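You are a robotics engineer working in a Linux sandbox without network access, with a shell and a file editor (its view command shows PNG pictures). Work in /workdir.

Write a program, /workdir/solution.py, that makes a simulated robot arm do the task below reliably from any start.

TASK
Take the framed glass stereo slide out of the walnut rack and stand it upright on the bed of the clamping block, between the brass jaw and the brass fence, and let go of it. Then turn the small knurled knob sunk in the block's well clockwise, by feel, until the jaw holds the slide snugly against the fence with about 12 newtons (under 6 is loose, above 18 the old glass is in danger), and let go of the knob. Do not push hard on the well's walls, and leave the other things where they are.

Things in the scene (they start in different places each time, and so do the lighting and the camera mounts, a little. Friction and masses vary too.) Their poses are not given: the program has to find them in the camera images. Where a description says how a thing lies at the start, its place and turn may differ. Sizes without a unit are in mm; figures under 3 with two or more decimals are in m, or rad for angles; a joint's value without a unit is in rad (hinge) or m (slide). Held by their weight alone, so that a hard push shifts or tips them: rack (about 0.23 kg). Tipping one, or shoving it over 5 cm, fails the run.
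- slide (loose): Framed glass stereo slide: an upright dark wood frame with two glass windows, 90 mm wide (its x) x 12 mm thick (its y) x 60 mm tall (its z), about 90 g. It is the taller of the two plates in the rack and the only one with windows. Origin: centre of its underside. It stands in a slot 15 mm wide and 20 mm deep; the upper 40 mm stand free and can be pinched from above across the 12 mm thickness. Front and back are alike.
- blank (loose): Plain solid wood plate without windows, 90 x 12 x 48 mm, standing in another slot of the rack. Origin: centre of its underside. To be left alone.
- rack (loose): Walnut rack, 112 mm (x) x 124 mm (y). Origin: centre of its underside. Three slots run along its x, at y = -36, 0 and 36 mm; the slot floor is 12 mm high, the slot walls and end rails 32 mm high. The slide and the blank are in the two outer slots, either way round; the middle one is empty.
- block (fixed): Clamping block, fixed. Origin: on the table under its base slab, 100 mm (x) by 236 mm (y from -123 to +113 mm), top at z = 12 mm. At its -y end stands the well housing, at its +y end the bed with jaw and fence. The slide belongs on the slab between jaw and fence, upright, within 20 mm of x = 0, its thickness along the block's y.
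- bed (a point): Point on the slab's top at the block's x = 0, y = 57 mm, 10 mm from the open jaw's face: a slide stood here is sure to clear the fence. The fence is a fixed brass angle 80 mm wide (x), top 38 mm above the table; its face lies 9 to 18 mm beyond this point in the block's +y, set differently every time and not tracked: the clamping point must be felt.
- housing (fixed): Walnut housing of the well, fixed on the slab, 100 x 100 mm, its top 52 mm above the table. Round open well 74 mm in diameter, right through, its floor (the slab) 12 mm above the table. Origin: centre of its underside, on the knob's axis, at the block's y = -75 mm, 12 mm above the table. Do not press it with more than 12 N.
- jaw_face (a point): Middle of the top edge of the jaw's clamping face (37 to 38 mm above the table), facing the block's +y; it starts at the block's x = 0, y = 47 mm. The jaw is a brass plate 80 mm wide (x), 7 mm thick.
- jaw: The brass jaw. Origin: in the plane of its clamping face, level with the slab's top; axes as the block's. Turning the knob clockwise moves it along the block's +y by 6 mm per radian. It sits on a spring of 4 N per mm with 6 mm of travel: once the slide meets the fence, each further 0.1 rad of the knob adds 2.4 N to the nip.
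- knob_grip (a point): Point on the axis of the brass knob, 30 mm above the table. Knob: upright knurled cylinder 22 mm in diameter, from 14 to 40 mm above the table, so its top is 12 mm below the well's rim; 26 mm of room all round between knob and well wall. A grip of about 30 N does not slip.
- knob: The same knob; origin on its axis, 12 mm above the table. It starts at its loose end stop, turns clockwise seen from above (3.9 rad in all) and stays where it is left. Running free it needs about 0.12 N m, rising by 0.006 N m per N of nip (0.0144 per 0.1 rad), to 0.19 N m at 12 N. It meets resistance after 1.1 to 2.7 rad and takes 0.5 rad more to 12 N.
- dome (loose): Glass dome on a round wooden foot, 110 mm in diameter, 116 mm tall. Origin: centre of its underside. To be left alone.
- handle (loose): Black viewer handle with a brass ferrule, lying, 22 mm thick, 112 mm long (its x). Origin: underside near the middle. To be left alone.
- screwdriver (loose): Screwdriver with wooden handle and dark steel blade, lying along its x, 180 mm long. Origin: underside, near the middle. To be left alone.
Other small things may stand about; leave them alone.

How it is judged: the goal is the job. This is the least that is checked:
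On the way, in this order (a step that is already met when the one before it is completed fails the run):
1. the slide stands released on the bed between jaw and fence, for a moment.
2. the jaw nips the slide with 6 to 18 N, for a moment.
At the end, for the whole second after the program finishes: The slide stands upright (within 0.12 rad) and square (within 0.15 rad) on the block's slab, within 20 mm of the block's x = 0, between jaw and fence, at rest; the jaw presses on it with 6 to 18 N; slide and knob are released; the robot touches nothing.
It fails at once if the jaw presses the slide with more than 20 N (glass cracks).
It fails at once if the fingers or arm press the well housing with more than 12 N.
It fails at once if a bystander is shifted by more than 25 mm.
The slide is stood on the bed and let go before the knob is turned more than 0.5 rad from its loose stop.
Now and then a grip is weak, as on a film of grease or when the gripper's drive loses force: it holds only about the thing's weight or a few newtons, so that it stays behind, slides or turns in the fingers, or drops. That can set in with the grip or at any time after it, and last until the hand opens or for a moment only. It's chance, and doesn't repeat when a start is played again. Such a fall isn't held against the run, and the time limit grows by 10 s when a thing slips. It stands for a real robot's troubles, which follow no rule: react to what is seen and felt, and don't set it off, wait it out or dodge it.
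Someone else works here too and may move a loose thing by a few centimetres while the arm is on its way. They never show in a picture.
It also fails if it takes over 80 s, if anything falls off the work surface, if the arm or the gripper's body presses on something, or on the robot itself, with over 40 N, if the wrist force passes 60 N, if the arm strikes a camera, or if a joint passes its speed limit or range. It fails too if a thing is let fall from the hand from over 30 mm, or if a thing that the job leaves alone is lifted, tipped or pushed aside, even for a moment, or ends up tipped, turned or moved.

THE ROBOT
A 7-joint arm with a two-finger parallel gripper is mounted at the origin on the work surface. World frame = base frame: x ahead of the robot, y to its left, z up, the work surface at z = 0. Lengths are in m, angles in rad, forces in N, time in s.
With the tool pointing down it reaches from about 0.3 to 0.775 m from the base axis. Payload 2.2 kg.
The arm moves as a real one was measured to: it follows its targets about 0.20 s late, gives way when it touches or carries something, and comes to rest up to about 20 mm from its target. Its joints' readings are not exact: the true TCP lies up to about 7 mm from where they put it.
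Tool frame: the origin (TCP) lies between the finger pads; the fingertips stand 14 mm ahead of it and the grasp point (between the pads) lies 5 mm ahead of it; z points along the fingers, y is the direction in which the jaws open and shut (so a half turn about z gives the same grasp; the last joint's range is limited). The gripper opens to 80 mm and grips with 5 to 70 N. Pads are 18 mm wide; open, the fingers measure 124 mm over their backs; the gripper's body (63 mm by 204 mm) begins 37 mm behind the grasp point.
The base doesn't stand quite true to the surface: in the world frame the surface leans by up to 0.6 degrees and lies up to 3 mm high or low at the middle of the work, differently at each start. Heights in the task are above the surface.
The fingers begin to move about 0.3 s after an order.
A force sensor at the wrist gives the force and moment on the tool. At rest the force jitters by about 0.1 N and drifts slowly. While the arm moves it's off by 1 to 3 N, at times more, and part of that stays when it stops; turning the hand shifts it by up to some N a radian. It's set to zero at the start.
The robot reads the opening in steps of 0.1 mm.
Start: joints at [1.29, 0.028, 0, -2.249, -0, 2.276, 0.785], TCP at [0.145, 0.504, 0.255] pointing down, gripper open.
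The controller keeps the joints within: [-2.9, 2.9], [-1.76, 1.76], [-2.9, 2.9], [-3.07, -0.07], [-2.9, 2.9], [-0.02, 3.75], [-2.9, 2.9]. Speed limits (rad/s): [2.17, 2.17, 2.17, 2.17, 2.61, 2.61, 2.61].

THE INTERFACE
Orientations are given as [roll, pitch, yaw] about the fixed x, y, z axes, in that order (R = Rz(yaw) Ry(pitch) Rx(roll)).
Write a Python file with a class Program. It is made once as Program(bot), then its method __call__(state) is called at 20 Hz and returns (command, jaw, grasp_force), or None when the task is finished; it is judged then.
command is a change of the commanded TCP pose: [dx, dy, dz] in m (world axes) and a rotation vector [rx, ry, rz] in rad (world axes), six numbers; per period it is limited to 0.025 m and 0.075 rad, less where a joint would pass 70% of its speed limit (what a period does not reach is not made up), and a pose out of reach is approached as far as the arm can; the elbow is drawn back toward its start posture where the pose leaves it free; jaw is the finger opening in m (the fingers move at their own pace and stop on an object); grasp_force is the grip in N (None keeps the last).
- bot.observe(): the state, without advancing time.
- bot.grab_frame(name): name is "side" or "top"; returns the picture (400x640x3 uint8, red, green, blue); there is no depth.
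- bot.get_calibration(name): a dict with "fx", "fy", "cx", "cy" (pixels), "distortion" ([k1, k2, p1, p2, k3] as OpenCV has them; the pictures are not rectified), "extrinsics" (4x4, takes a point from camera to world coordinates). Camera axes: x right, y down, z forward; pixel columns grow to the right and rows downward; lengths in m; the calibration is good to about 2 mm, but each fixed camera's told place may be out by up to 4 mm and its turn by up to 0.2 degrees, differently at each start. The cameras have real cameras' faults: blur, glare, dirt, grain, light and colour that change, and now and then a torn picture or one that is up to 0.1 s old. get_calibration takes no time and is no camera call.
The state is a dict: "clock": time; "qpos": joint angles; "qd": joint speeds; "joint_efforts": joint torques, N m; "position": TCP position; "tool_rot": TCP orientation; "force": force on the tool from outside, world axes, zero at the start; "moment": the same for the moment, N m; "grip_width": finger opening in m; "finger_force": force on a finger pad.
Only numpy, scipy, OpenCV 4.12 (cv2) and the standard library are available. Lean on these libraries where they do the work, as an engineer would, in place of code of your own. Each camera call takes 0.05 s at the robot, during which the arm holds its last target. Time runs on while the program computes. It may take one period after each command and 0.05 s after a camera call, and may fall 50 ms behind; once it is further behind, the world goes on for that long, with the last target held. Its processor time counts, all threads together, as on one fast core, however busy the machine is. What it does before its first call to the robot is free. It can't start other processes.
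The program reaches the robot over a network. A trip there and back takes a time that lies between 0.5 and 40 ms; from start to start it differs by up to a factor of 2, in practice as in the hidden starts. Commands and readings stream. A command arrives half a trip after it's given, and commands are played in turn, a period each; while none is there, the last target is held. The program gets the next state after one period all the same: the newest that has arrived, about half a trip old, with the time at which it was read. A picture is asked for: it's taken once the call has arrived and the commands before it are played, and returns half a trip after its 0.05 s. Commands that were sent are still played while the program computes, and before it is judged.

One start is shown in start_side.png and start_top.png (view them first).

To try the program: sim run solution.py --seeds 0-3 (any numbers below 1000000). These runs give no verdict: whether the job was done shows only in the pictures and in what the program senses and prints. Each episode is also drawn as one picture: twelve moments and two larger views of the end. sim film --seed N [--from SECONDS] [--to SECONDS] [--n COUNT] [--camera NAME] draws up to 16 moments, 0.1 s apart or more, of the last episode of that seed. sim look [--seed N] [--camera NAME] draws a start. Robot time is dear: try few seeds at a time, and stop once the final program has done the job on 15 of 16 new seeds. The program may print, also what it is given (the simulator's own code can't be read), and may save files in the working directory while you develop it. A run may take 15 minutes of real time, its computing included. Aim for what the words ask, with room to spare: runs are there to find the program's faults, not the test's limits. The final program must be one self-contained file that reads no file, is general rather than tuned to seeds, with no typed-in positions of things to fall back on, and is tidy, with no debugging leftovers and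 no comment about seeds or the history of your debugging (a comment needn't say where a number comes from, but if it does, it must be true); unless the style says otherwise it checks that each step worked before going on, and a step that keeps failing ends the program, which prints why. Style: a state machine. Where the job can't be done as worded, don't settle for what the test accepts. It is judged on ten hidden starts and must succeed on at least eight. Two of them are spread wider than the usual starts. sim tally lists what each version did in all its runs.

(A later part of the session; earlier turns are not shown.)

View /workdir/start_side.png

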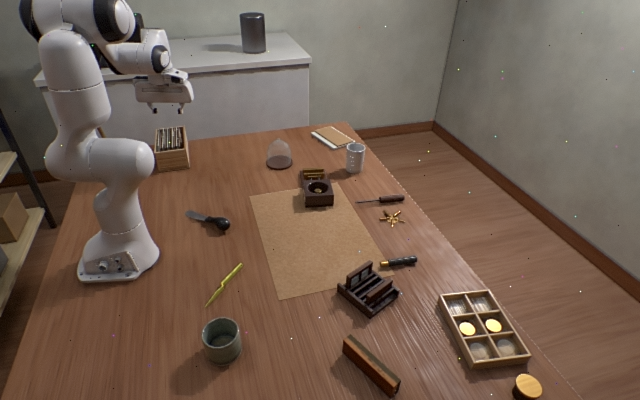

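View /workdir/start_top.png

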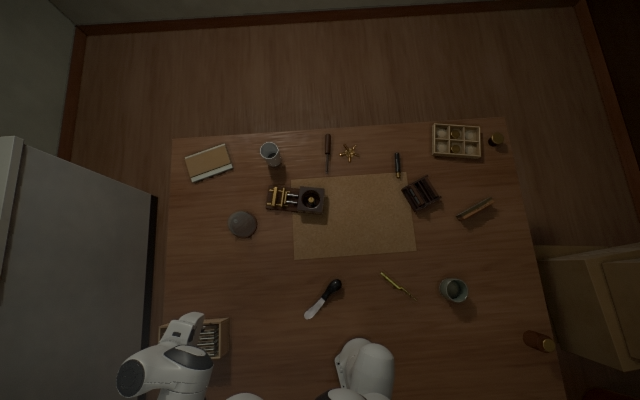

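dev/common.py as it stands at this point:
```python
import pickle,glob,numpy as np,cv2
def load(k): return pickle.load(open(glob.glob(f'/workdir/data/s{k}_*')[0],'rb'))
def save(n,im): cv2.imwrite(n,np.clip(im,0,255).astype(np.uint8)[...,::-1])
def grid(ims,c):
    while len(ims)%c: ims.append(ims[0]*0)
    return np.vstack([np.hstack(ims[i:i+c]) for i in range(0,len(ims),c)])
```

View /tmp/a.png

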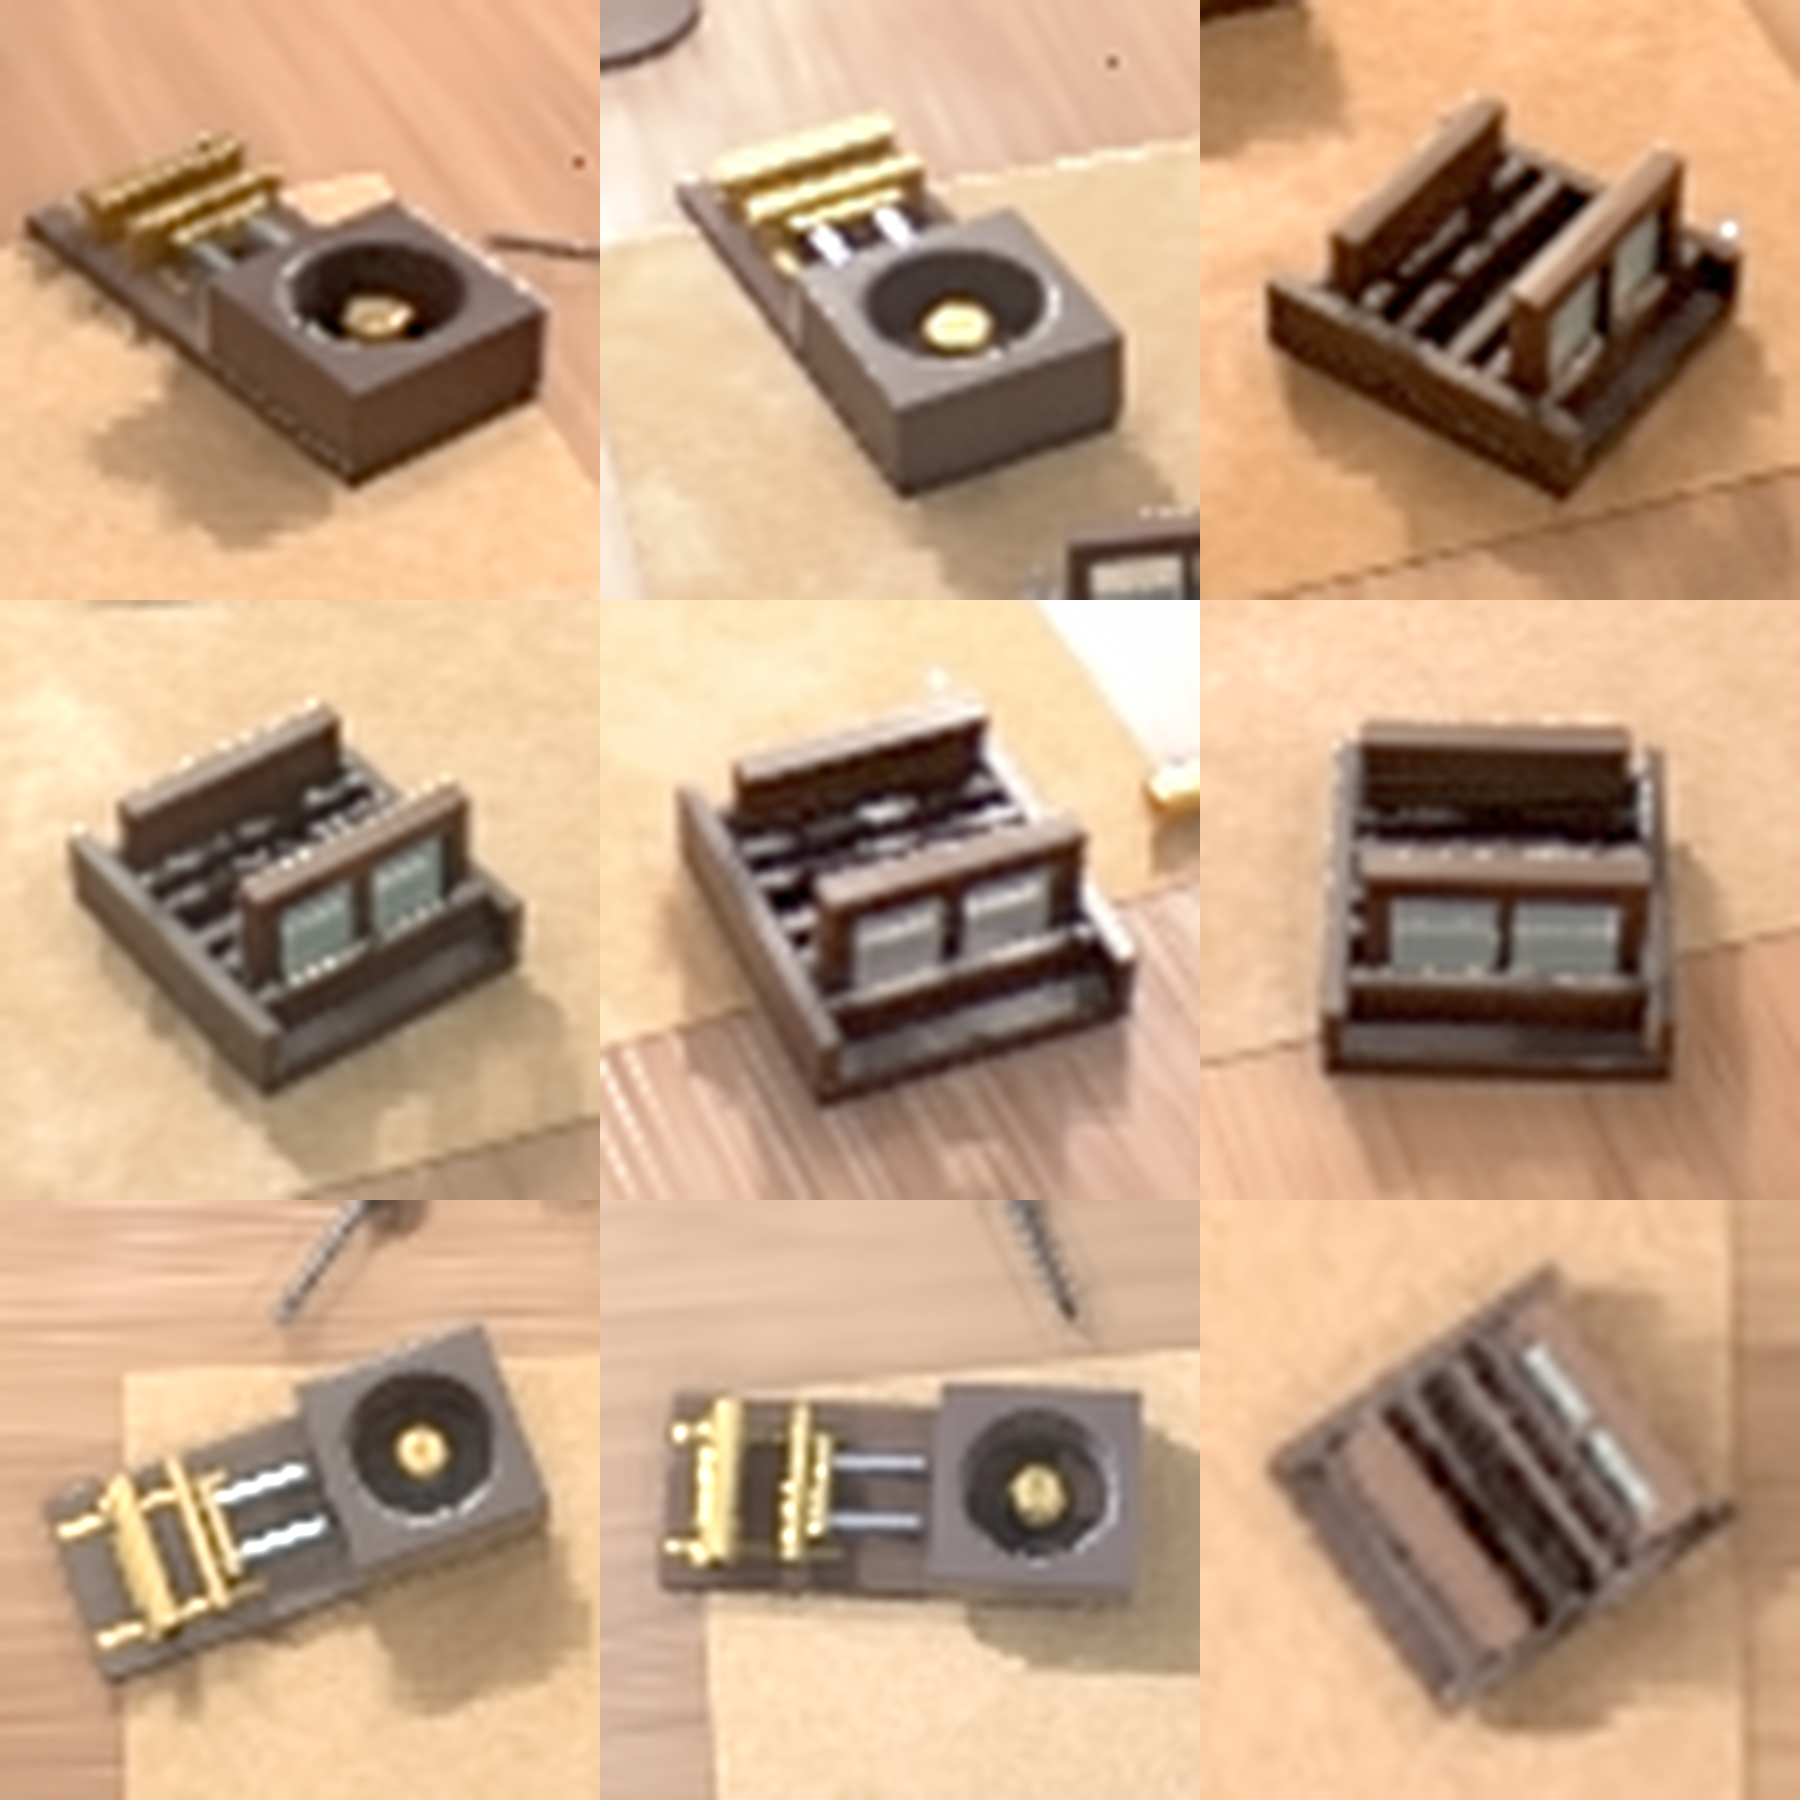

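```bash
cd /workdir/dev; cat > vision.py <<'E'
import cv2
import numpy as np
from scipy.spatial.transform import Rotation

cv2.setNumThreads(1)
MM = 1e-3

# ---------------------------------------------------------------- shapes
# A shape is a list of boxes (x0, x1, y0, y1, z0, z1 in mm; material) in a thing's own frame.
(SLAB, HOUSING, WELL, KNOB, JAW, FENCE, STEEL,
 FLOOR, RAIL, WALL, BLANK, FRAME, GLASS) = range(13)
# Rough brightness of each material, the table's being 1.
ALBEDO = np.array([.4, .45, .25, 1.1, 1.1, 1.1, .9, .35, .4, .35, .45, .45, .75], np.float32)

WELL_Y, WELL_RADIUS, RIM_Z = -75 * MM, 37 * MM, 52 * MM
KNOB_RADIUS, KNOB_TOP_Z = 11 * MM, 40 * MM
SLAB_Z = 12 * MM
SLOT_Y = 36 * MM


def block_shape(fence=70.5):
    return [(-50, 50, -123, 113, 0, 12, SLAB), (-50, 50, -125, -25, 12, 52, HOUSING),
            (-40, 40, 40, 47, 13, 38, JAW), (-30, 30, 25, 31, 13, 32, JAW),
            (-40, 40, fence, fence + 8, 12, 38, FENCE), (-40, 40, fence, fence + 18, 12, 16, FENCE),
            (-17, -12, -25, 25, 20, 25, STEEL), (12, 17, -25, 25, 20, 25, STEEL)]


def slide_shape(x=0, y=0, z=0):
    return [(x - 45, x + 45, y - 6, y + 6, z, z + 60, FRAME),
            (x - 37, x - 3, y - 6.1, y + 6.1, z + 10, z + 51, GLASS),
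            (x + 3, x + 37, y - 6.1, y + 6.1, z + 10, z + 51, GLASS)]


def rack_shape(with_slide=True):
    """The rack, turned so that the slide's slot is the one at +y."""
    boxes = [(-56, 56, -62, 62, 0, 12, FLOOR), (-56.1, -49, -62.1, 62.1, 0, 32, RAIL),
             (49, 56.1, -62.1, 62.1, 0, 32, RAIL), (-45, 45, -42, -30, 12, 60, BLANK)]
    boxes += [(-49, 49, slot + side - 2, slot + side + 2, 12, 32, WALL)
              for slot in (-36, 0, 36) for side in (-9.5, 9.5)]
    return boxes + (slide_shape(0, 36, 12) if with_slide else [])


def rot_z(angle):
    c, s = np.cos(angle), np.sin(angle)
    return np.array([[c, -s, 0], [s, c, 0], [0, 0, 1]])


def to_world(pose, point):
    """A point of a thing whose pose on the table is (x, y, yaw)."""
    return np.asarray(point) @ rot_z(pose[2]).T + [pose[0], pose[1], 0]


def cast(shape, pose, eye, rays):
    """Label each ray with what it hits first: 3 * material + axis of the face, or -1."""
    turn = rot_z(pose[2])
    o = ((eye - [pose[0], pose[1], 0]) @ turn / MM).astype(np.float32)
    d = np.ascontiguousarray((rays.reshape(-1, 3) @ turn).T, np.float32)
    inv = 1 / np.where(np.abs(d) < 1e-9, np.float32(1e-9), d)
    depth = np.full(d.shape[1], np.inf, np.float32)
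    label = np.full(d.shape[1], -1)
    for box in shape:
        a = (np.float32(box[0:6:2]) - o)[:, None] * inv
        b = (np.float32(box[1:6:2]) - o)[:, None] * inv
        near = np.minimum(a, b)
        enter = near.max(0)
        hit = np.flatnonzero((enter < np.maximum(a, b).min(0)) & (enter < depth))
        depth[hit] = enter[hit]
        label[hit] = 3 * box[6] + near[:, hit].argmax(0)

    def within(idx, z, radius):
        t = (z / MM - o[2]) * inv[2, idx]
        return idx[np.hypot(o[0] + t * d[0, idx], o[1] + t * d[1, idx] - WELL_Y / MM) < radius / MM]

    well = within(np.flatnonzero(label == 3 * HOUSING + 2), RIM_Z, WELL_RADIUS)
    label[well] = 3 * WELL
    for z in np.arange(16, 40, 4) * MM:
        label[within(well, z, KNOB_RADIUS)] = 3 * KNOB
    label[within(well, KNOB_TOP_Z, KNOB_RADIUS)] = 3 * KNOB + 2
    return label.reshape(rays.shape[:-1])


# ---------------------------------------------------------------- vision
class View:
    """One camera's picture together with its calibration."""
    PLANE_Z = 0.03      # height of the plane onto which pictures are flattened for searching
    CELL = 0.004

    def __init__(self, calibration, image):
        c = calibration
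        self.matrix = np.array([[c["fx"], 0, c["cx"]], [0, c["fy"], c["cy"]], [0, 0, 1.]])
        self.distortion = np.asarray(c["distortion"], float)
        self.turn = np.asarray(c["extrinsics"])[:3, :3]
        self.eye = np.asarray(c["extrinsics"])[:3, 3]
        self.image = np.float32(image)

    def project(self, points):
        local = (np.reshape(points, (-1, 3)) - self.eye) @ self.turn
        uv = cv2.projectPoints(local, np.zeros(3), np.zeros(3), self.matrix, self.distortion)[0]
        return uv.reshape(np.shape(points)[:-1] + (2,))

    def rays(self, uv):
        xy = cv2.undistortPoints(np.float64(uv).reshape(-1, 1, 2), self.matrix, self.distortion)[:, 0]
        return (np.c_[xy, np.ones(len(xy))] @ self.turn.T).reshape(uv.shape[:-1] + (3,))

    def grid(self, centre, half):
        """Points of the search plane, `half` (x, y) either side of `centre`."""
        nx, ny = np.round(np.broadcast_to(half, 2) / self.CELL).astype(int)
        x, y = np.mgrid[-nx:nx + 1, -ny:ny + 1] * self.CELL
        return np.dstack([x + centre[0], y + centre[1], np.full(x.shape, self.PLANE_Z)])

    def flatten(self, grid):
        """Log brightness, with blue left out so that brass is bright and walnut dark."""
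        grey = np.log(self.image[..., :2].mean(2) + 4)
        uv = np.float32(self.project(grid))
        return cv2.remap(grey, uv, None, cv2.INTER_LINEAR, borderMode=cv2.BORDER_REPLICATE)

    def search(self, shape, centre, half, yaws):
        """Best template match of a shape in a region: (correlation, pose)."""
        corners = shape_corners(shape)
        reach = np.hypot(corners[:, 0], corners[:, 1]).max() + 0.025
        stamp = self.grid(centre, reach)
        margin = len(stamp) // 2
        grid = self.grid(centre, np.asarray(half) + margin * self.CELL)
        flat = self.flatten(grid)
        best = (-1, None)
        for yaw in yaws:
            label = cast(shape, (centre[0], centre[1], yaw), self.eye, stamp - self.eye)
            template = np.where(label < 0, np.float32(0), np.log(ALBEDO[label // 3]))
            mask = cv2.dilate(np.uint8(label >= 0), np.ones((7, 7), np.uint8))
            score = cv2.matchTemplate(flat, cv2.GaussianBlur(template, (0, 0), 0.8),
                                      cv2.TM_CCOEFF_NORMED, mask=np.float32(mask))
            score = np.nan_to_num(score, posinf=0, neginf=0)
            i, j = np.unravel_index(score.argmax(), score.shape)
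            if score[i, j] > best[0]:
                best = (score[i, j], np.r_[grid[i + margin, j + margin, :2], yaw])
        return best

    def fit(self, shape, pose, steps=6):
        """Refine a pose by aligning a drawing of the shape with the picture.

        The faces' colours are taken from the picture. Returns the pose and the share
        of the picture's variance that the drawing leaves unexplained."""
        pose = np.array(pose, float)
        uv = self.project(to_world(pose, shape_corners(shape)))
        size = self.image.shape[1::-1]
        u0, v0 = np.clip(uv.min(0) - 6, 0, np.subtract(size, 8)).astype(int)
        u1, v1 = np.clip(uv.max(0) + 7, (u0 + 8, v0 + 8), size).astype(int)
        patch = np.sqrt(self.image[v0:v1, u0:u1])
        h, w = patch.shape[:2]
        fine = np.dstack(np.meshgrid(u0 - 1 / 3 + np.arange(3 * w) / 3, v0 - 1 / 3 + np.arange(3 * h) / 3))
        rays = self.rays(fine)
        middle = rays[1::3, 1::3]
        points = self.eye + middle * ((self.PLANE_Z - self.eye[2]) / middle[..., 2:])
        here = self.project(points)
        flow_x, flow_y = ((self.project(points + step) - here) / MM for step in MM * np.eye(3)[:2])
        for _ in range(steps):
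            label = cast(shape, pose, self.eye, rays)
            cover = np.dstack([cv2.GaussianBlur(cv2.resize(np.float32(label == k), (w, h), interpolation=cv2.INTER_AREA),
                                                (0, 0), 0.55) for k in np.unique(label)])
            table = np.float32(cover[..., :1] > 0.95)
            ground = cv2.GaussianBlur(patch * table, (0, 0), 1.5) / (cv2.GaussianBlur(table, (0, 0), 1.5)[..., None] + 1e-6)
            near = cv2.dilate(1 - table[..., 0], np.ones((3, 3), np.uint8)) > 0
            faces = cover[near][:, 1:]
            rest = (patch - cover[..., :1] * ground)[near]
            prior = 0.05 * np.eye(faces.shape[1])
            colours = np.linalg.solve(faces.T @ faces + prior, faces.T @ rest + 0.05 * patch[near].mean(0))
            drawing = np.float32(cover[..., 1:] @ colours + cover[..., :1] * ground)
            error = (patch - drawing)[near]
            dv, du = (g[near] for g in np.gradient(drawing, axis=(0, 1)))
            gx, gy = (du * f[near][:, :1] + dv * f[near][:, 1:] for f in (flow_x, flow_y))
            arm = points[near][:, :2] - pose[:2]
            jacobian = -np.stack([gx, gy, gy * arm[:, :1] - gx * arm[:, 1:]], -1).reshape(-1, 3)
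            weight = 1 / np.sqrt(1 + (error / (2 * error.std())) ** 2).ravel()
            pose += np.linalg.lstsq(jacobian * weight[:, None], error.ravel() * weight, rcond=None)[0] * 0.8
        self.dbg = (patch, drawing)
        return pose, error.var(0).sum() / patch[near].var(0).sum()


def shape_corners(shape):
    return MM * np.array([(x, y, z) for b in shape for x in b[0:2] for y in b[2:4] for z in b[4:6]])
E
cat > tv.py <<'E'
from common import *; from vision import *; import time,sys
ims=[];R={}
for k in range(12):
    d=load(k); V={n:View(d['c'+n],np.median(d[n],0)) for n in ('top','side')}
    for nm,sh in (('block',block_shape()),('rack',rack_shape())):
        t=time.process_time()
        sc,p=V['top'].search(sh,(0.53,0),(0.25,0.42),np.arange(0,2*np.pi,np.pi/16))
        t1=time.process_time()
        out=[]
        for fl in ((0,np.pi) if nm=='rack' else (0,)):
            pt,et=V['top'].fit(sh,p+[0,0,fl]); a=V['top'].dbg
            s2,p2=V['side'].search(sh,pt[:2],0.016,[pt[2]])
            ps,es=V['side'].fit(sh,p2); b=V['side'].dbg
            out.append((et+es,pt,ps,et,es,s2,a,b))
        out.sort(key=lambda o:o[0]); _,pt,ps,et,es,s2,a,b=out[0]
        R[k,nm]=(pt,ps)
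        print(k,nm,'%.2f %.2f'%(sc,s2),np.round(pt,3),np.round((ps-pt)*1e3,1),'e %.3f %.3f'%(et,es),'alt %.3f %.3f %.2f'%out[-1][3:6],'t %.2f %.2f'%(t1-t,time.process_time()-t1))
        if k<6:
            for q in a+b: ims.append(cv2.resize(q**2/np.percentile(a[0]**2 if q is a[0] or q is a[1] else b[0]**2,98)*255,(250,250),interpolation=cv2.INTER_CUBIC))
save('/tmp/a.png',grid(ims,8)); pickle.dump(R,open('/tmp/R.pkl','wb'))
E
OMP_NUM_THREADS=1 python3 tv.py
```

View /tmp/a.png

```text
0 block 0.65 0.70 [0.546 0.175 5.932] [-4.8  0.4 14.2] e 0.376 0.125 alt 0.376 0.125 0.70 t 0.29 0.07
0 rack 0.75 0.74 [ 0.53  -0.245  9.106] [-5.7 -1.6 -3. ] e 0.254 0.181 alt 0.264 0.360 0.53 t 0.24 0.13
1 block 0.73 0.72 [0.634 0.154 0.333] [  3.6 -13.3 -27.8] e 0.264 0.180 alt 0.264 0.180 0.72 t 0.28 0.08
1 rack 0.79 0.80 [ 0.601 -0.177  6.148] [  3.  -12.3 -18.4] e 0.180 0.152 alt 0.199 0.351 0.70 t 0.23 0.13
2 block 0.75 0.64 [0.561 0.145 5.998] [-2.9  1.6  5.5] e 0.274 0.169 alt 0.274 0.169 0.64 t 0.37 0.09
2 rack 0.73 0.75 [ 0.561 -0.139  6.505] [-2.3  2.8 20.2] e 0.300 0.189 alt 0.295 0.362 0.65 t 0.32 0.20
3 block 0.75 0.61 [0.5   0.134 0.061] [ -0.6  -8.  -15. ] e 0.314 0.166 alt 0.314 0.166 0.61 t 0.37 0.10
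3 rack 0.69 0.73 [ 0.566 -0.183  3.766] [-1.2 -2.5 23.9] e 0.298 0.196 alt 0.336 0.269 0.65 t 0.24 0.16
4 block 0.73 0.57 [0.559 0.021 5.992] [0.3 4.6 4. ] e 0.291 0.153 alt 0.291 0.153 0.57 t 0.27 0.07
4 rack 0.71 0.45 [0.492 0.376 9.081] [ 6.1 12.4 78. ] e 0.295 0.442 alt 0.304 0.452 0.53 t 0.23 0.10
5 block 0.75 0.67 [0.653 0.135 6.138] [  2.1   0.1 -11.7] e 0.296 0.148 alt 0.296 0.148 0.67 t 0.28 0.07
5 rack 0.72 0.63 [ 0.598 -0.253  3.141] [-0.5 -5.6  9. ] e 0.199 0.194 alt 0.201 0.340 0.51 t 0.23 0.15
6 block 0.73 0.68 [ 0.624  0.068 -0.085] [ 4.   6.3 -5.1] e 0.343 0.114 alt 0.343 0.114 0.68 t 0.28 0.07
6 rack 0.67 0.55 [0.504 0.396 0.739] [ -4.7  20.6 -22.8] e 0.409 0.457 alt 0.428 0.530 0.49 t 0.23 0.12
7 block 0.77 0.72 [0.567 0.228 6.085] [-1.8  6.2 10.5] e 0.309 0.107 alt 0.309 0.107 0.72 t 0.28 0.07
7 rack 0.73 0.77 [ 0.515 -0.155  3.426] [-2.2  3.9  6.2] e 0.292 0.120 alt 0.318 0.295 0.59 t 0.24 0.15
8 block 0.82 0.70 [0.51  0.148 0.203] [-1.3 -6.  -7. ] e 0.275 0.135 alt 0.275 0.135 0.70 t 0.27 0.08
8 rack 0.75 0.78 [ 0.563 -0.14   6.157] [-3.2 -3.5 -7. ] e 0.279 0.125 alt 0.294 0.315 0.63 t 0.23 0.12
9 block 0.74 0.57 [0.696 0.144 0.2  ] [ -8.9  -1.8 -14.7] e 0.272 0.165 alt 0.272 0.165 0.57 t 0.27 0.08
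9 rack 0.82 0.70 [ 0.525 -0.135  6.254] [-9.7  1.4  4.1] e 0.221 0.196 alt 0.250 0.415 0.54 t 0.24 0.12
10 block 0.83 0.73 [0.587 0.056 6.035] [-0.7 10.3  5.4] e 0.220 0.144 alt 0.220 0.144 0.73 t 0.39 0.10
10 rack 0.73 0.78 [ 0.609 -0.249  3.102] [-1.3  6.1 -6.7] e 0.222 0.083 alt 0.229 0.260 0.63 t 0.34 0.20
11 block 0.79 0.48 [0.564 0.062 5.956] [ 5.1 -0.7 -1.3] e 0.229 0.152 alt 0.229 0.152 0.48 t 0.35 0.07
11 rack 0.75 0.59 [ 0.496 -0.242  5.163] [ 15.4 -21.2  16.6] e 0.235 0.481 alt 0.233 0.521 0.55 t 0.24 0.18
```

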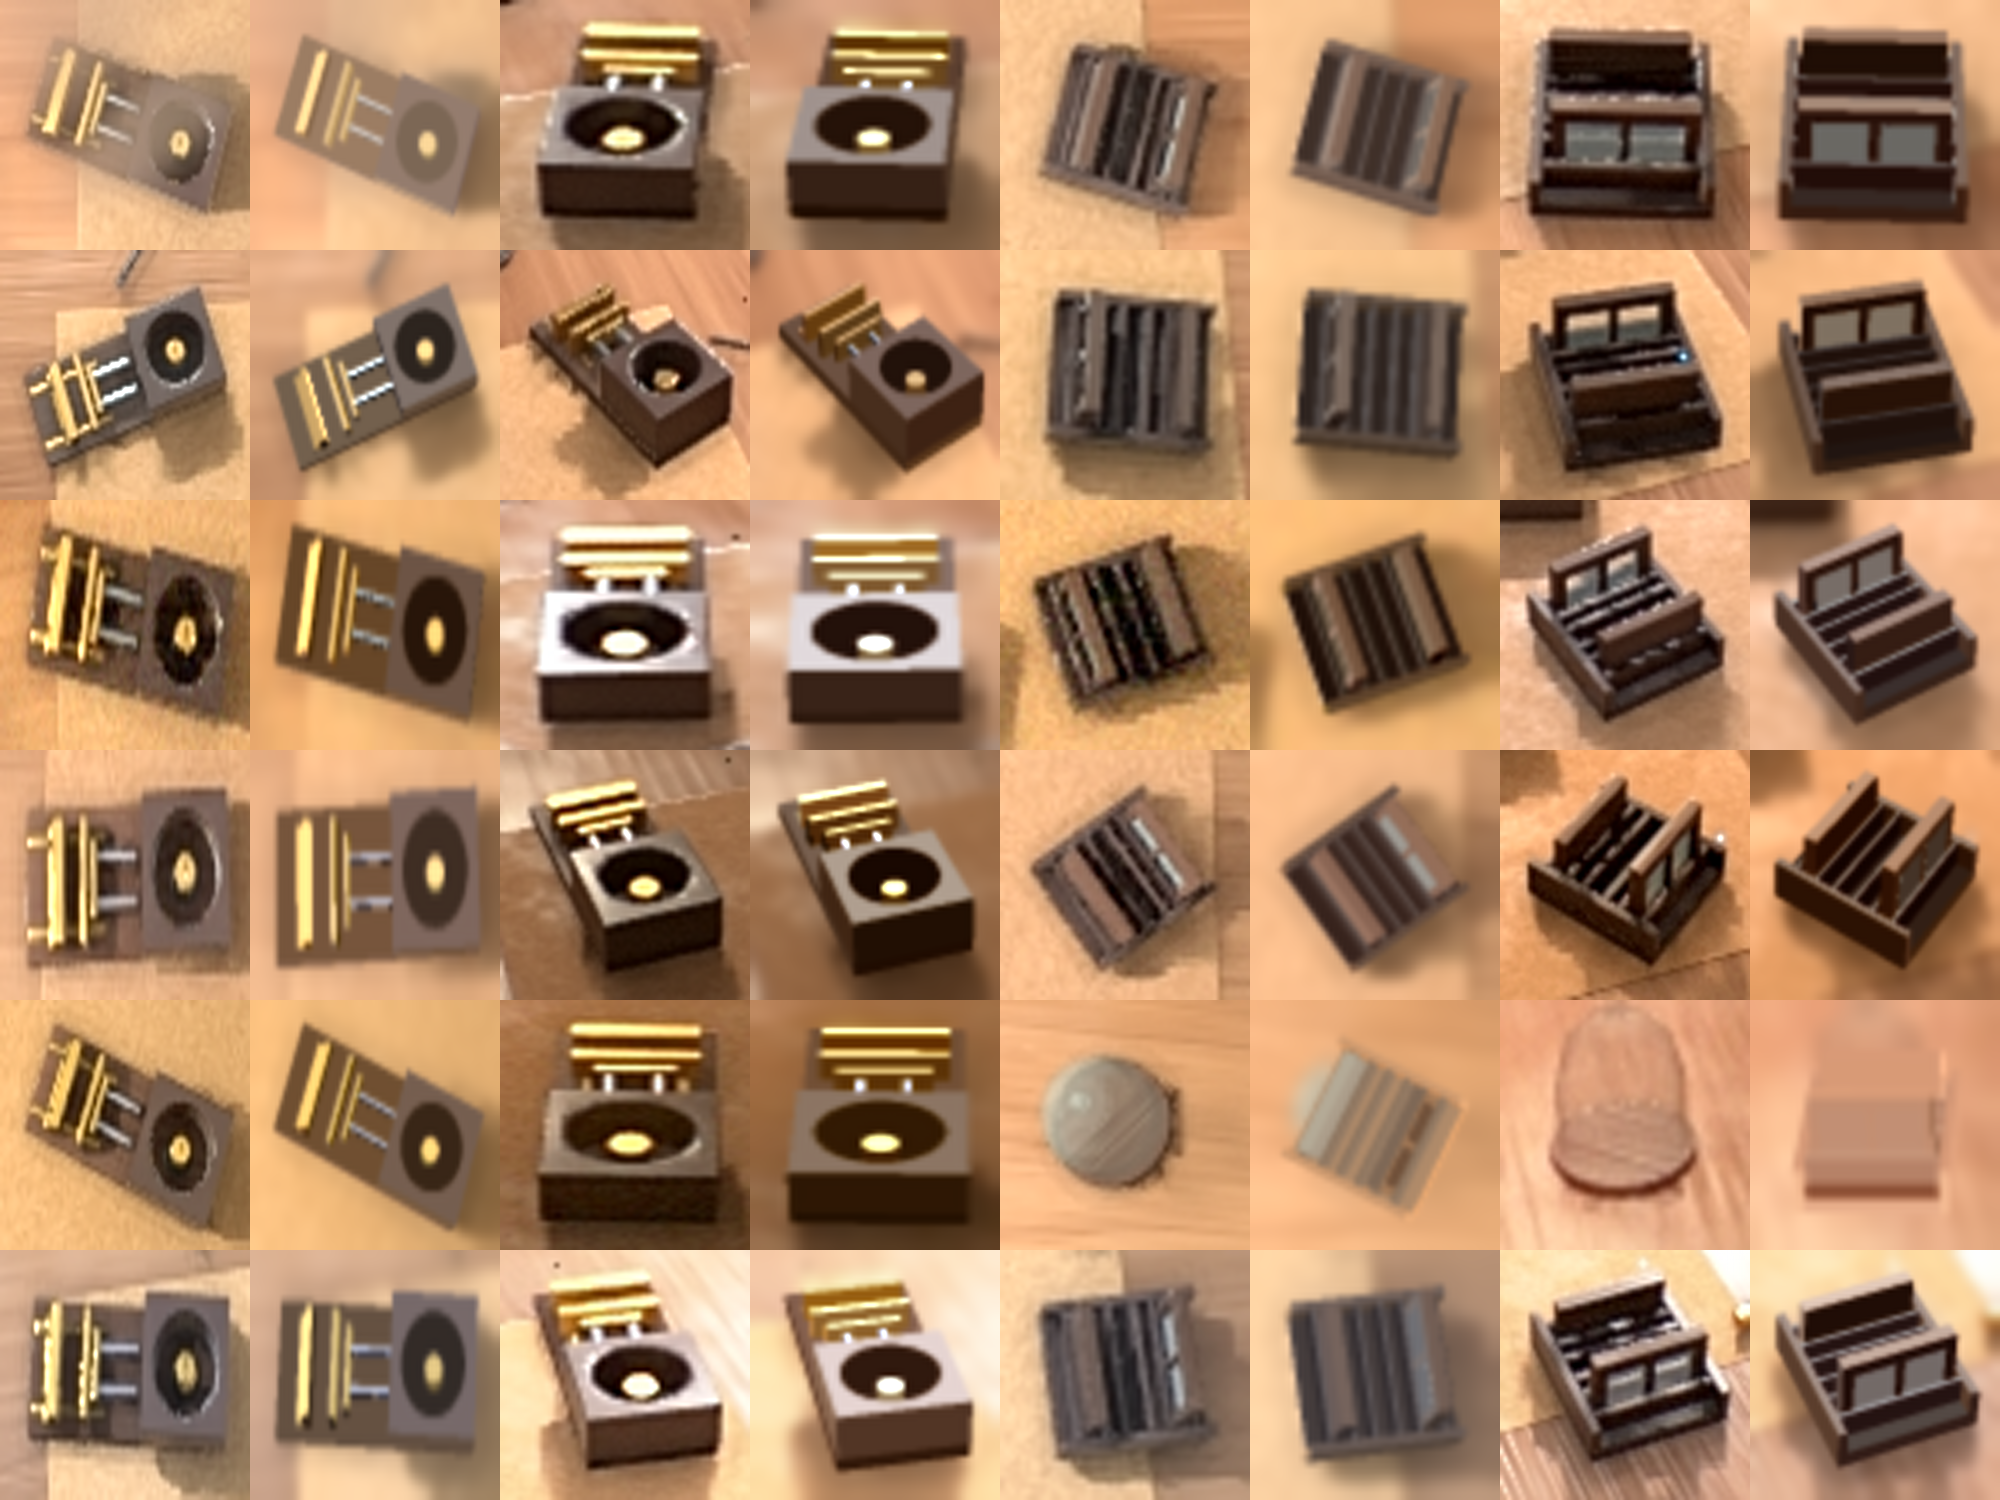

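```bash
cd /workdir/dev; python3 - <<'E'
s=open('vision.py').read()
a=s.index('    def search(');b=s.index('    def fit(')
s=s[:a]+'''    def search(self, shape, centre, half, yaws, count=1):
        """Poses of the best few distinct template matches of a shape in a region."""
        corners = shape_corners(shape)
        stamp = self.grid(centre, np.hypot(corners[:, 0], corners[:, 1]).max() + 0.025)
        margin = len(stamp) // 2
        grid = self.grid(centre, np.asarray(half) + margin * self.CELL)
        flat = self.flatten(grid)
        scores = []
        for yaw in yaws:
            label = cast(shape, (centre[0], centre[1], yaw), self.eye, stamp - self.eye)
            template = np.where(label < 0, np.float32(0), np.log(ALBEDO[label // 3]))
            mask = cv2.dilate(np.float32(label >= 0), np.ones((7, 7), np.uint8))
            scores.append(cv2.matchTemplate(flat, cv2.GaussianBlur(template, (0, 0), 0.8),
                                            cv2.TM_CCOEFF_NORMED, mask=mask))
        scores = np.nan_to_num(scores, posinf=0, neginf=0)
        poses = []
        for _ in range(count):
            k, i, j = np.unravel_index(scores.argmax(), scores.shape)
            poses.append(np.r_[grid[i + margin, j + margin, :2], yaws[k]])
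            scores[:, max(i - 15, 0):i + 16, max(j - 15, 0):j + 16] = -1
        return poses

'''+s[b:]
s=s.replace('(0, 0), 0.55)','(0, 0), 0.42)')
s+='''

def locate(top, side, shape, turns):
    """Find a shape anywhere within reach: (pose seen from the top, from the side, misfit).

    The top view proposes places; the side view, which tells things apart better, picks
    among them and among the `turns` that look alike from above."""
    trials = []
    for guess in top.search(shape, (0.53, 0), (0.27, 0.45), np.arange(32) * np.pi / 16, count=4):
        guess = top.fit(shape, guess, steps=3)[0]
        for turn in turns:
            start = side.search(shape, guess[:2], 0.02, [guess[2] + turn])[0]
            pose, misfit = side.fit(shape, start, steps=2)
            trials.append((misfit, pose, np.r_[guess[:2], pose[2]]))
    trials.sort(key=lambda trial: trial[0])
    misfit, from_side, from_top = trials[0]
    from_side, misfit = side.fit(shape, from_side)
    locate.dbg = [t[0] for t in trials[:4]]
    return top.fit(shape, np.r_[from_top[:2], from_side[2]])[0], from_side, misfit
'''
open('vision.py','w').write(s)
E
cat > tv.py <<'E'
from common import *; from vision import *; import time,sys
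R={};acc={'block':[],'rack':[]}
for k in range(12):
    d=load(k); V={n:View(d['c'+n],np.median(d[n],0)) for n in ('top','side')}
    for nm,sh,tu in (('block',block_shape(),[0]),('rack',rack_shape(),np.arange(4)*np.pi/2)):
        t=time.process_time()
        pt,ps,e=locate(V['top'],V['side'],sh,tu)
        R[k,nm]=(pt,ps)
        print(k,nm,np.round(pt,3),np.round((ps-pt)*1e3,1),'e %.3f'%e,np.round(locate.dbg,2),'t %.2f'%(time.process_time()-t))
        if nm=='block':
            F=np.arange(62,80.)
            print('   fence',[F[np.argmin([V[n].fit(block_shape(f),p,1)[1] for f in F])] for n,p in (('top',pt),('side',ps))])
        x,y=np.mgrid[-70:70:.25,-130:130:.25]*1e-3
        P=to_world(pt,np.dstack([x,y,x*0+.032]))
        im=cv2.remap(V['top'].image,np.float32(V['top'].project(P)),None,cv2.INTER_CUBIC)
        acc[nm].append(im/im.mean()*110)
save('/tmp/a.png',grid([np.mean(acc['block'],0),np.mean(acc['rack'],0),acc['block'][9],acc['block'][10]],2)); pickle.dump(R,open('/tmp/R.pkl','wb'))
E
OMP_NUM_THREADS=1 python3 tv.py
```

View /tmp/a.png

```text
0 block [0.546 0.174 5.937] [-4.9  0.5  9.6] e 0.145 [0.15 0.47 0.54 0.62] t 0.87
   fence [np.float64(74.0), np.float64(71.0)]
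0 rack [ 0.53  -0.245  9.106] [-5.3 -1.5 -5. ] e 0.211 [0.24 0.4  0.4  0.42] t 1.02
1 block [0.589 0.058 1.912] [  0.6 -16.   -1.9] e 0.176 [0.2  0.24 0.49 0.64] t 0.64
   fence [np.float64(79.0), np.float64(79.0)]
1 rack [ 0.601 -0.177  6.148] [  3.1 -12.3 -19.7] e 0.177 [0.18 0.41 0.42 0.46] t 0.75
2 block [0.561 0.145 5.996] [-3.5  1.3 11.1] e 0.194 [0.2  0.35 0.59 0.6 ] t 0.58
   fence [np.float64(75.0), np.float64(70.0)]
2 rack [ 0.561 -0.138  6.505] [-2.3  2.3 19. ] e 0.217 [0.25 0.43 0.45 0.52] t 0.76
3 block [0.501 0.134 0.062] [ -0.7  -7.8 -16. ] e 0.193 [0.19 0.38 0.45 0.71] t 0.60
   fence [np.float64(70.0), np.float64(64.0)]
3 rack [ 0.566 -0.183  3.766] [-1.1 -2.7 26.2] e 0.229 [0.33 0.34 0.48 0.49] t 0.77
4 block [0.559 0.022 5.99 ] [0.  4.4 6.8] e 0.176 [0.18 0.36 0.65 0.71] t 0.58
   fence [np.float64(74.0), np.float64(69.0)]
4 rack [ 0.591 -0.283  6.101] [2.  4.  5.6] e 0.204 [0.42 0.43 0.53 0.53] t 0.72
5 block [0.653 0.134 6.139] [  2.    0.2 -13.4] e 0.173 [0.18 0.27 0.58 0.6 ] t 0.59
   fence [np.float64(76.0), np.float64(62.0)]
5 rack [ 0.598 -0.252  6.288] [ 3.5 21.9 17.3] e 0.363 [0.37 0.38 0.41 0.5 ] t 0.87
6 block [ 0.624  0.068 -0.087] [ 3.8  6.4 -2.3] e 0.130 [0.13 0.42 0.6  0.66] t 0.63
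   fence [np.float64(65.0), np.float64(66.0)]
6 rack [ 0.588 -0.297  9.285] [ 0.4  3.1 -8.9] e 0.168 [0.18 0.44 0.47 0.48] t 0.77
7 block [0.567 0.228 6.087] [-1.7  5.8  9.2] e 0.126 [0.13 0.23 0.48 0.65] t 0.59
   fence [np.float64(71.0), np.float64(70.0)]
7 rack [ 0.515 -0.154  3.423] [-2.2  3.5  9.9] e 0.142 [0.2  0.33 0.34 0.36] t 0.72
8 block [0.51  0.149 0.202] [-1.4 -6.3 -7.8] e 0.160 [0.18 0.21 0.36 0.6 ] t 0.58
   fence [np.float64(72.0), np.float64(67.0)]
8 rack [ 0.562 -0.14   6.154] [-3.1 -3.8 -6.2] e 0.144 [0.22 0.36 0.37 0.38] t 0.69
9 block [0.638 0.054 1.779] [-10.   -5.5  33.1] e 0.209 [0.2  0.21 0.39 0.48] t 0.59
   fence [np.float64(76.0), np.float64(79.0)]
9 rack [0.508 0.397 5.772] [  3.7   1.3 -17.2] e 0.338 [0.34 0.38 0.45 0.47] t 0.73
10 block [0.587 0.056 6.033] [-0.8  9.9  6.9] e 0.155 [0.18 0.31 0.6  0.62] t 0.56
   fence [np.float64(76.0), np.float64(74.0)]
10 rack [ 0.608 -0.25   3.097] [-1.   7.  -2.5] e 0.100 [0.13 0.29 0.38 0.46] t 0.72
11 block [0.564 0.062 5.958] [ 5.  -0.6 -3.9] e 0.169 [0.21 0.49 0.53 0.65] t 0.60
   fence [np.float64(74.0), np.float64(67.0)]
11 rack [ 0.539 -0.009  5.965] [ 17.3  13.1 -68.6] e 0.466 [0.48 0.48 0.48 0.49] t 0.73
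```

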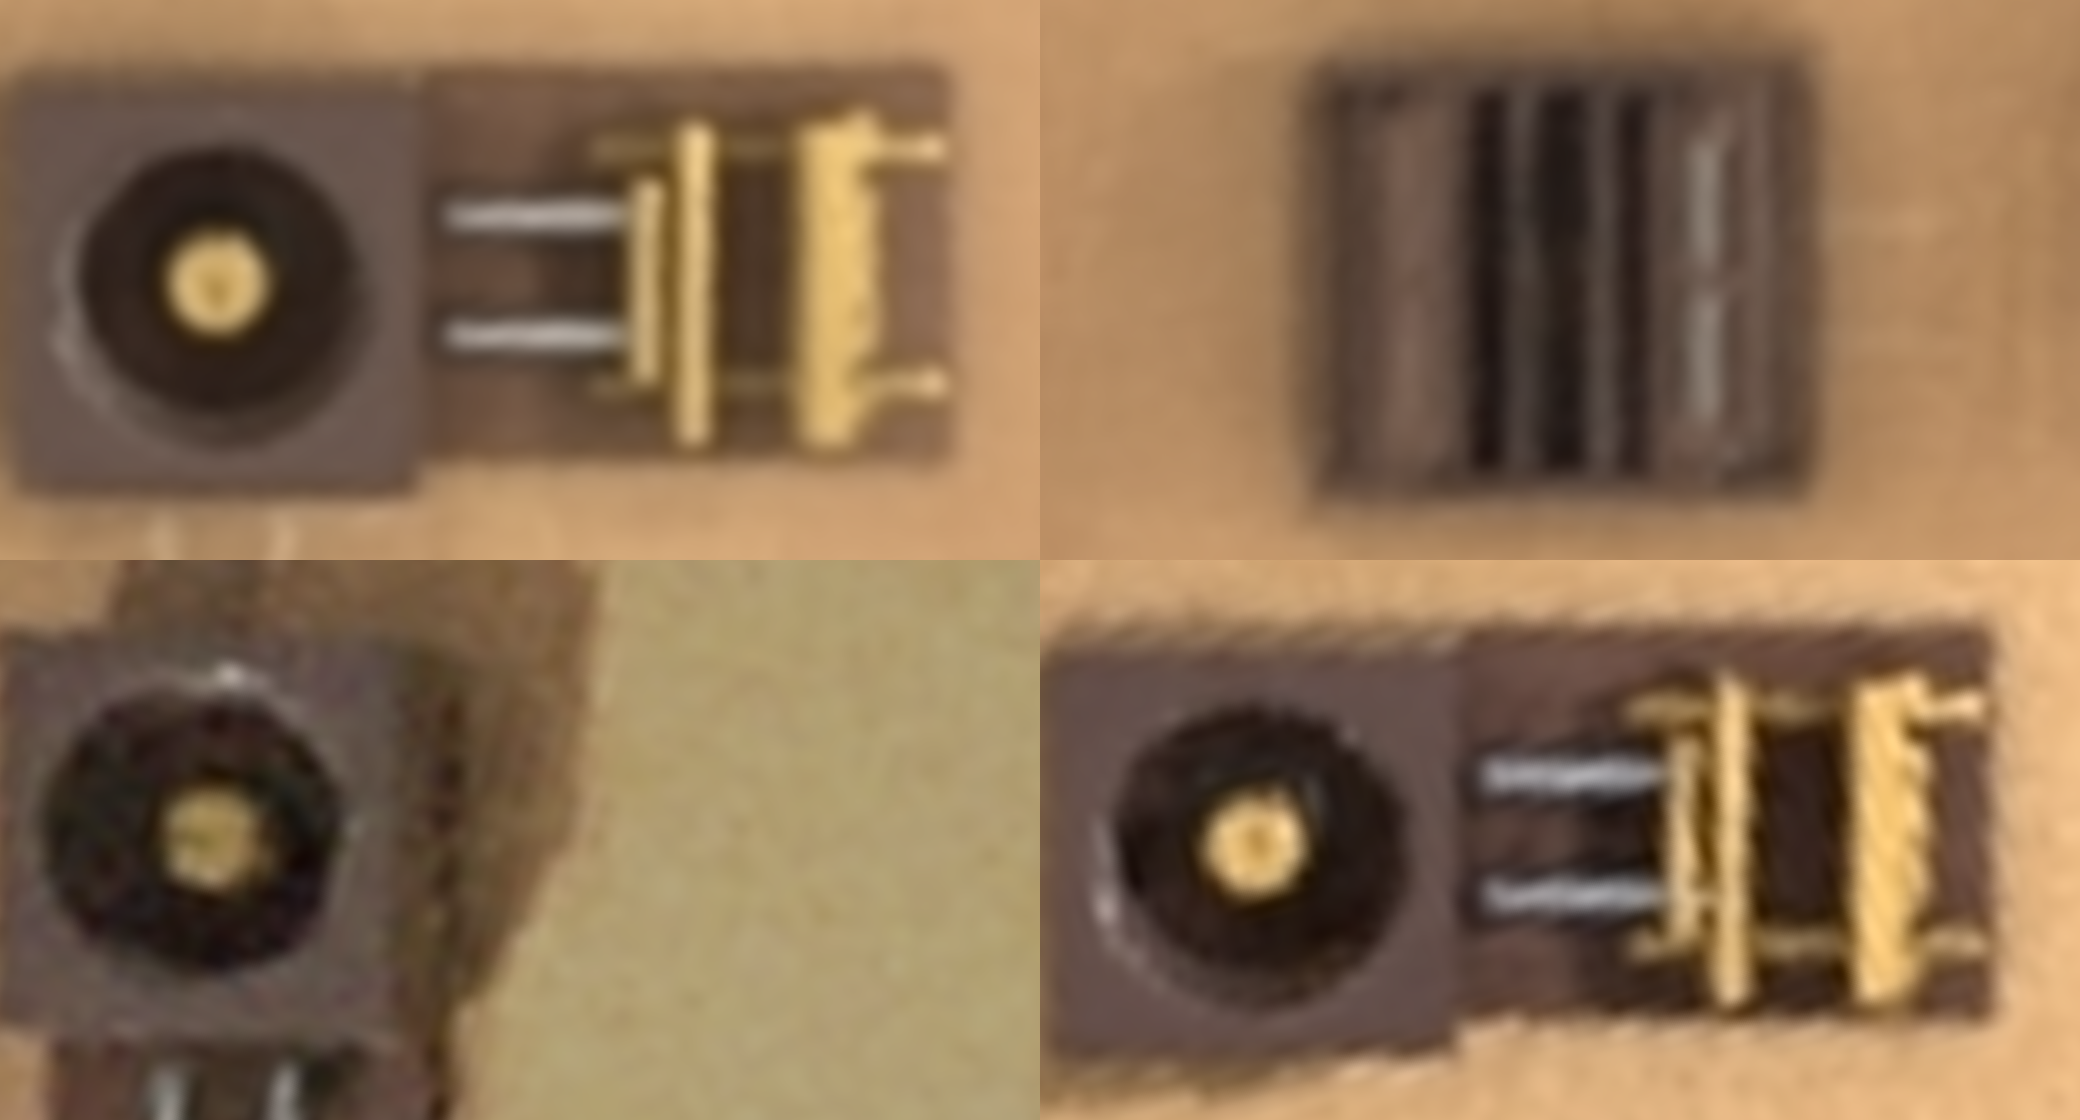

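```bash
cd /workdir/dev; python3 - <<'E'
s=open('vision.py').read()
s=s.replace("""(-30, 30, 25, 31, 13, 32, JAW),
            (-40, 40, fence, fence + 8, 12, 38, FENCE), (-40, 40, fence, fence + 18, 12, 16, FENCE),
            (-17, -12, -25, 25, 20, 25, STEEL), (12, 17, -25, 25, 20, 25, STEEL)]""","""(-26, 26, 28, 34, 13, 34, JAW),
            (-40, 40, fence, fence + 12, 12, 38, FENCE),
            (-32, -28, 15, 108, 12, 13, GUIDE), (28, 32, 15, 108, 12, 13, GUIDE),
            (-17.5, -12.5, -25, 28, 20, 25, STEEL), (12.5, 17.5, -25, 28, 20, 25, STEEL)]""")
s=s.replace("STEEL,\n FLOOR","STEEL, GUIDE,\n FLOOR").replace("range(13)","range(14)").replace(".9, .35",".9, .7, .35")
s=s.replace("self.dbg = (patch, drawing)","self.dbg = (patch, drawing); self.col=(np.unique(label)[1:],colours**2/np.median(patch[~near],0)**2,faces.sum(0))")
open('vision.py','w').write(s)
E
cat > geo.py <<'E'
from common import *; from vision import *; import vision
R=pickle.load(open('/tmp/R.pkl','rb'))
fix={(1,'block'):([.634,.154,.333],[3.6,-13.3,-28]),(9,'block'):([.696,.144,.2],[-9,-2,-15]),(5,'rack'):([.598,-.253,3.141],[-.5,-5.6,9]),(9,'rack'):([.525,-.135,6.254],[-9.7,1.4,4]),(11,'rack'):([.496,-.242,5.163-np.pi/2],[5,-1,0])}
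for k,(a,b) in fix.items(): R[k]=(np.array(a),np.array(a)+np.array(b)*1e-3)
Vs={}
C={}
for k in range(12):
    d=load(k); V=Vs[k]={n:View(d['c'+n],np.median(d[n],0)) for n in ('top','side')}
    for nm,sh in (('block',block_shape()),('rack',rack_shape())):
        o=[]
        for n,p in zip(('top','side'),R[k,nm]):
            p,e=V[n].fit(sh,p,10); o.append(p)
            for l,c,a in zip(*V[n].col):
                if a>4: C.setdefault((l,n),[]).append(c[:2].mean())
        R[k,nm]=o; print(k,nm,np.round((o[1]-o[0])*1e3,1),round(e,2))
pickle.dump(R,open('/tmp/Rtrue.pkl','wb'))
names='SLAB HOUSING WELL KNOB JAW FENCE STEEL GUIDE FLOOR RAIL WALL BLANK FRAME GLASS'.split()
for (l,n),v in sorted(C.items()): print(names[l//3],'xyz'[l%3],n,len(v),np.round(np.percentile(v,[10,50,90]),2))
def rs(rail=49,wall=4,wx=37,wi=3,wt=51):
    b=[(-56,56,-62,62,0,12,FLOOR),(-56.1,-rail,-62.1,62.1,0,32,RAIL),(rail,56.1,-62.1,62.1,0,32,RAIL),(-45,45,-42,-30,12,60,BLANK)]
    b+=[(-rail,rail,s+q*(7.5+wall/2)-wall/2,s+q*(7.5+wall/2)+wall/2,12,32,WALL) for s in (-36,0,36) for q in (-1,1)]
    return b+[(-45,45,30,42,12,72,FRAME),(-wx,-wi,29.9,42.1,22,12+wt,GLASS),(wi,wx,29.9,42.1,22,12+wt,GLASS)]
for nm,vals in (('rail',[46,47,48,49,50,51]),('wall',[2,3,4,5,6]),('wx',[35,36,37,38,39]),('wi',[2,3,4]),('wt',[48,49,50,51,52,53])):
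    print(nm,[(v,round(float(np.mean([Vs[k]['side'].fit(rs(**{nm:v}),R[k,'rack'][1],3)[1] for k in range(12)])),4)) for v in vals])
E
OMP_NUM_THREADS=1 python3 geo.py
```

```text
0 block [-4.3  1.7 10.8] 0.13
0 rack [-5.3 -1.3 -2.7] 0.21
1 block [  2.9 -14.7  -7.9] 0.19
1 rack [  3.1 -12.2 -19.6] 0.18
2 block [-3.5  1.3  9.9] 0.18
2 rack [-2.4  2.1 19.7] 0.22
3 block [ -0.7  -9.1 -16.2] 0.17
3 rack [-0.6 -3.2 26.7] 0.23
4 block [-0.   3.8  5.2] 0.13
4 rack [2.  3.1 7.7] 0.2
5 block [  2.1   0.8 -15.3] 0.15
5 rack [ 0.5 -3.5  7.1] 0.21
6 block [ 3.8  6.3 -5.3] 0.11
6 rack [  0.6   5.1 -11.1] 0.17
7 block [-1.7  5.6  8.2] 0.1
7 rack [-2.2  3.4  9.5] 0.14
8 block [-1.5 -6.9 -7.2] 0.14
8 rack [-3.1 -3.8 -6.2] 0.14
9 block [ -9.3  -1.9 -13.6] 0.18
9 rack [-9.7  0.8 -1.8] 0.22
10 block [-1.   9.2  6.6] 0.11
10 rack [-0.9  8.1  2.9] 0.1
11 block [ 5.1 -0.3 -4.2] 0.15
11 rack [ 0.9  9.9 19.2] 0.39
SLAB x side 8 [0.28 0.37 0.79]
SLAB x top 12 [0.34 0.62 0.74]
SLAB y side 12 [0.14 0.23 0.35]
SLAB z side 12 [0.48 0.57 0.8 ]
SLAB z top 12 [0.39 0.46 0.61]
HOUSING x side 8 [0.31 0.4  0.79]
HOUSING x top 12 [0.45 0.54 0.69]
HOUSING y side 12 [0.18 0.25 0.3 ]
HOUSING y top 3 [0.21 0.59 0.63]
HOUSING z side 12 [0.59 0.88 1.21]
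HOUSING z top 12 [0.45 0.57 0.63]
WELL x side 12 [0.13 0.19 0.31]
WELL x top 12 [0.16 0.24 0.45]
KNOB x side 12 [0.36 0.53 0.61]
KNOB x top 11 [0.42 0.57 0.76]
KNOB z side 12 [1.06 1.48 2.32]
KNOB z top 12 [0.98 1.11 1.18]
JAW x side 4 [0.09 0.3  0.42]
JAW x top 2 [0.19 0.21 0.24]
JAW y side 12 [0.4  0.54 0.63]
JAW y top 12 [0.28 0.48 0.68]
JAW z side 12 [1.14 1.65 2.68]
JAW z top 12 [0.99 1.14 1.32]
FENCE x side 4 [0.5  0.68 0.96]
FENCE x top 3 [0.24 0.31 0.36]
FENCE y side 12 [0.42 0.59 0.76]
FENCE y top 12 [0.24 0.52 1.26]
FENCE z side 12 [0.92 1.35 2.2 ]
FENCE z top 12 [1.06 1.17 1.35]
STEEL x side 3 [0.37 0.56 1.12]
STEEL x top 10 [0.13 0.26 0.73]
STEEL z side 11 [1.38 1.77 2.32]
STEEL z top 12 [0.83 1.   1.21]
GUIDE z side 8 [0.25 0.79 1.23]
GUIDE z top 12 [0.51 0.79 0.9 ]
FLOOR y side 12 [0.13 0.22 0.26]
FLOOR y top 12 [0.78 1.03 1.13]
FLOOR z side 12 [0.14 0.26 0.4 ]
FLOOR z top 12 [0.13 0.24 0.33]
RAIL x side 12 [0.32 0.41 0.61]
RAIL x top 12 [0.31 0.4  0.57]
RAIL y side 12 [0.17 0.29 0.33]
RAIL y top 7 [0.62 0.75 0.9 ]
RAIL z side 12 [0.55 0.67 0.78]
RAIL z top 12 [0.41 0.49 0.58]
WALL y side 12 [0.07 0.14 0.27]
WALL y top 12 [0.22 0.35 0.48]
WALL z side 12 [0.39 0.54 0.69]
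WALL z top 12 [0.28 0.4  0.51]
BLANK x side 11 [0.19 0.31 0.9 ]
BLANK x top 7 [0.3  0.35 0.58]
BLANK y side 12 [0.11 0.16 0.26]
BLANK y top 12 [0.45 0.57 0.71]
BLANK z side 12 [0.63 0.7  0.95]
BLANK z top 12 [0.44 0.54 0.63]
FRAME x side 11 [0.25 0.48 0.96]
FRAME x top 9 [0.22 0.34 0.55]
FRAME y side 12 [0.11 0.17 0.27]
FRAME y top 12 [0.6  0.68 0.9 ]
FRAME z side 12 [0.64 0.73 0.9 ]
FRAME z top 12 [0.5  0.56 0.71]
GLASS y side 12 [0.44 0.54 0.69]
GLASS y top 12 [0.25 0.6  0.68]
rail [(46, 0.2029), (47, 0.1988), (48, 0.1975), (49, 0.2004), (50, 0.2066), (51, 0.2149)]
wall [(2, 0.2245), (3, 0.2124), (4, 0.2004), (5, 0.1903), (6, 0.1845)]
wx [(35, 0.1951), (36, 0.1969), (37, 0.2004), (38, 0.2052), (39, 0.2108)]
wi [(2, 0.2013), (3, 0.2004), (4, 0.2019)]
wt [(48, 0.2027), (49, 0.2002), (50, 0.1995), (51, 0.2004), (52, 0.2029), (53, 0.2069)]
```

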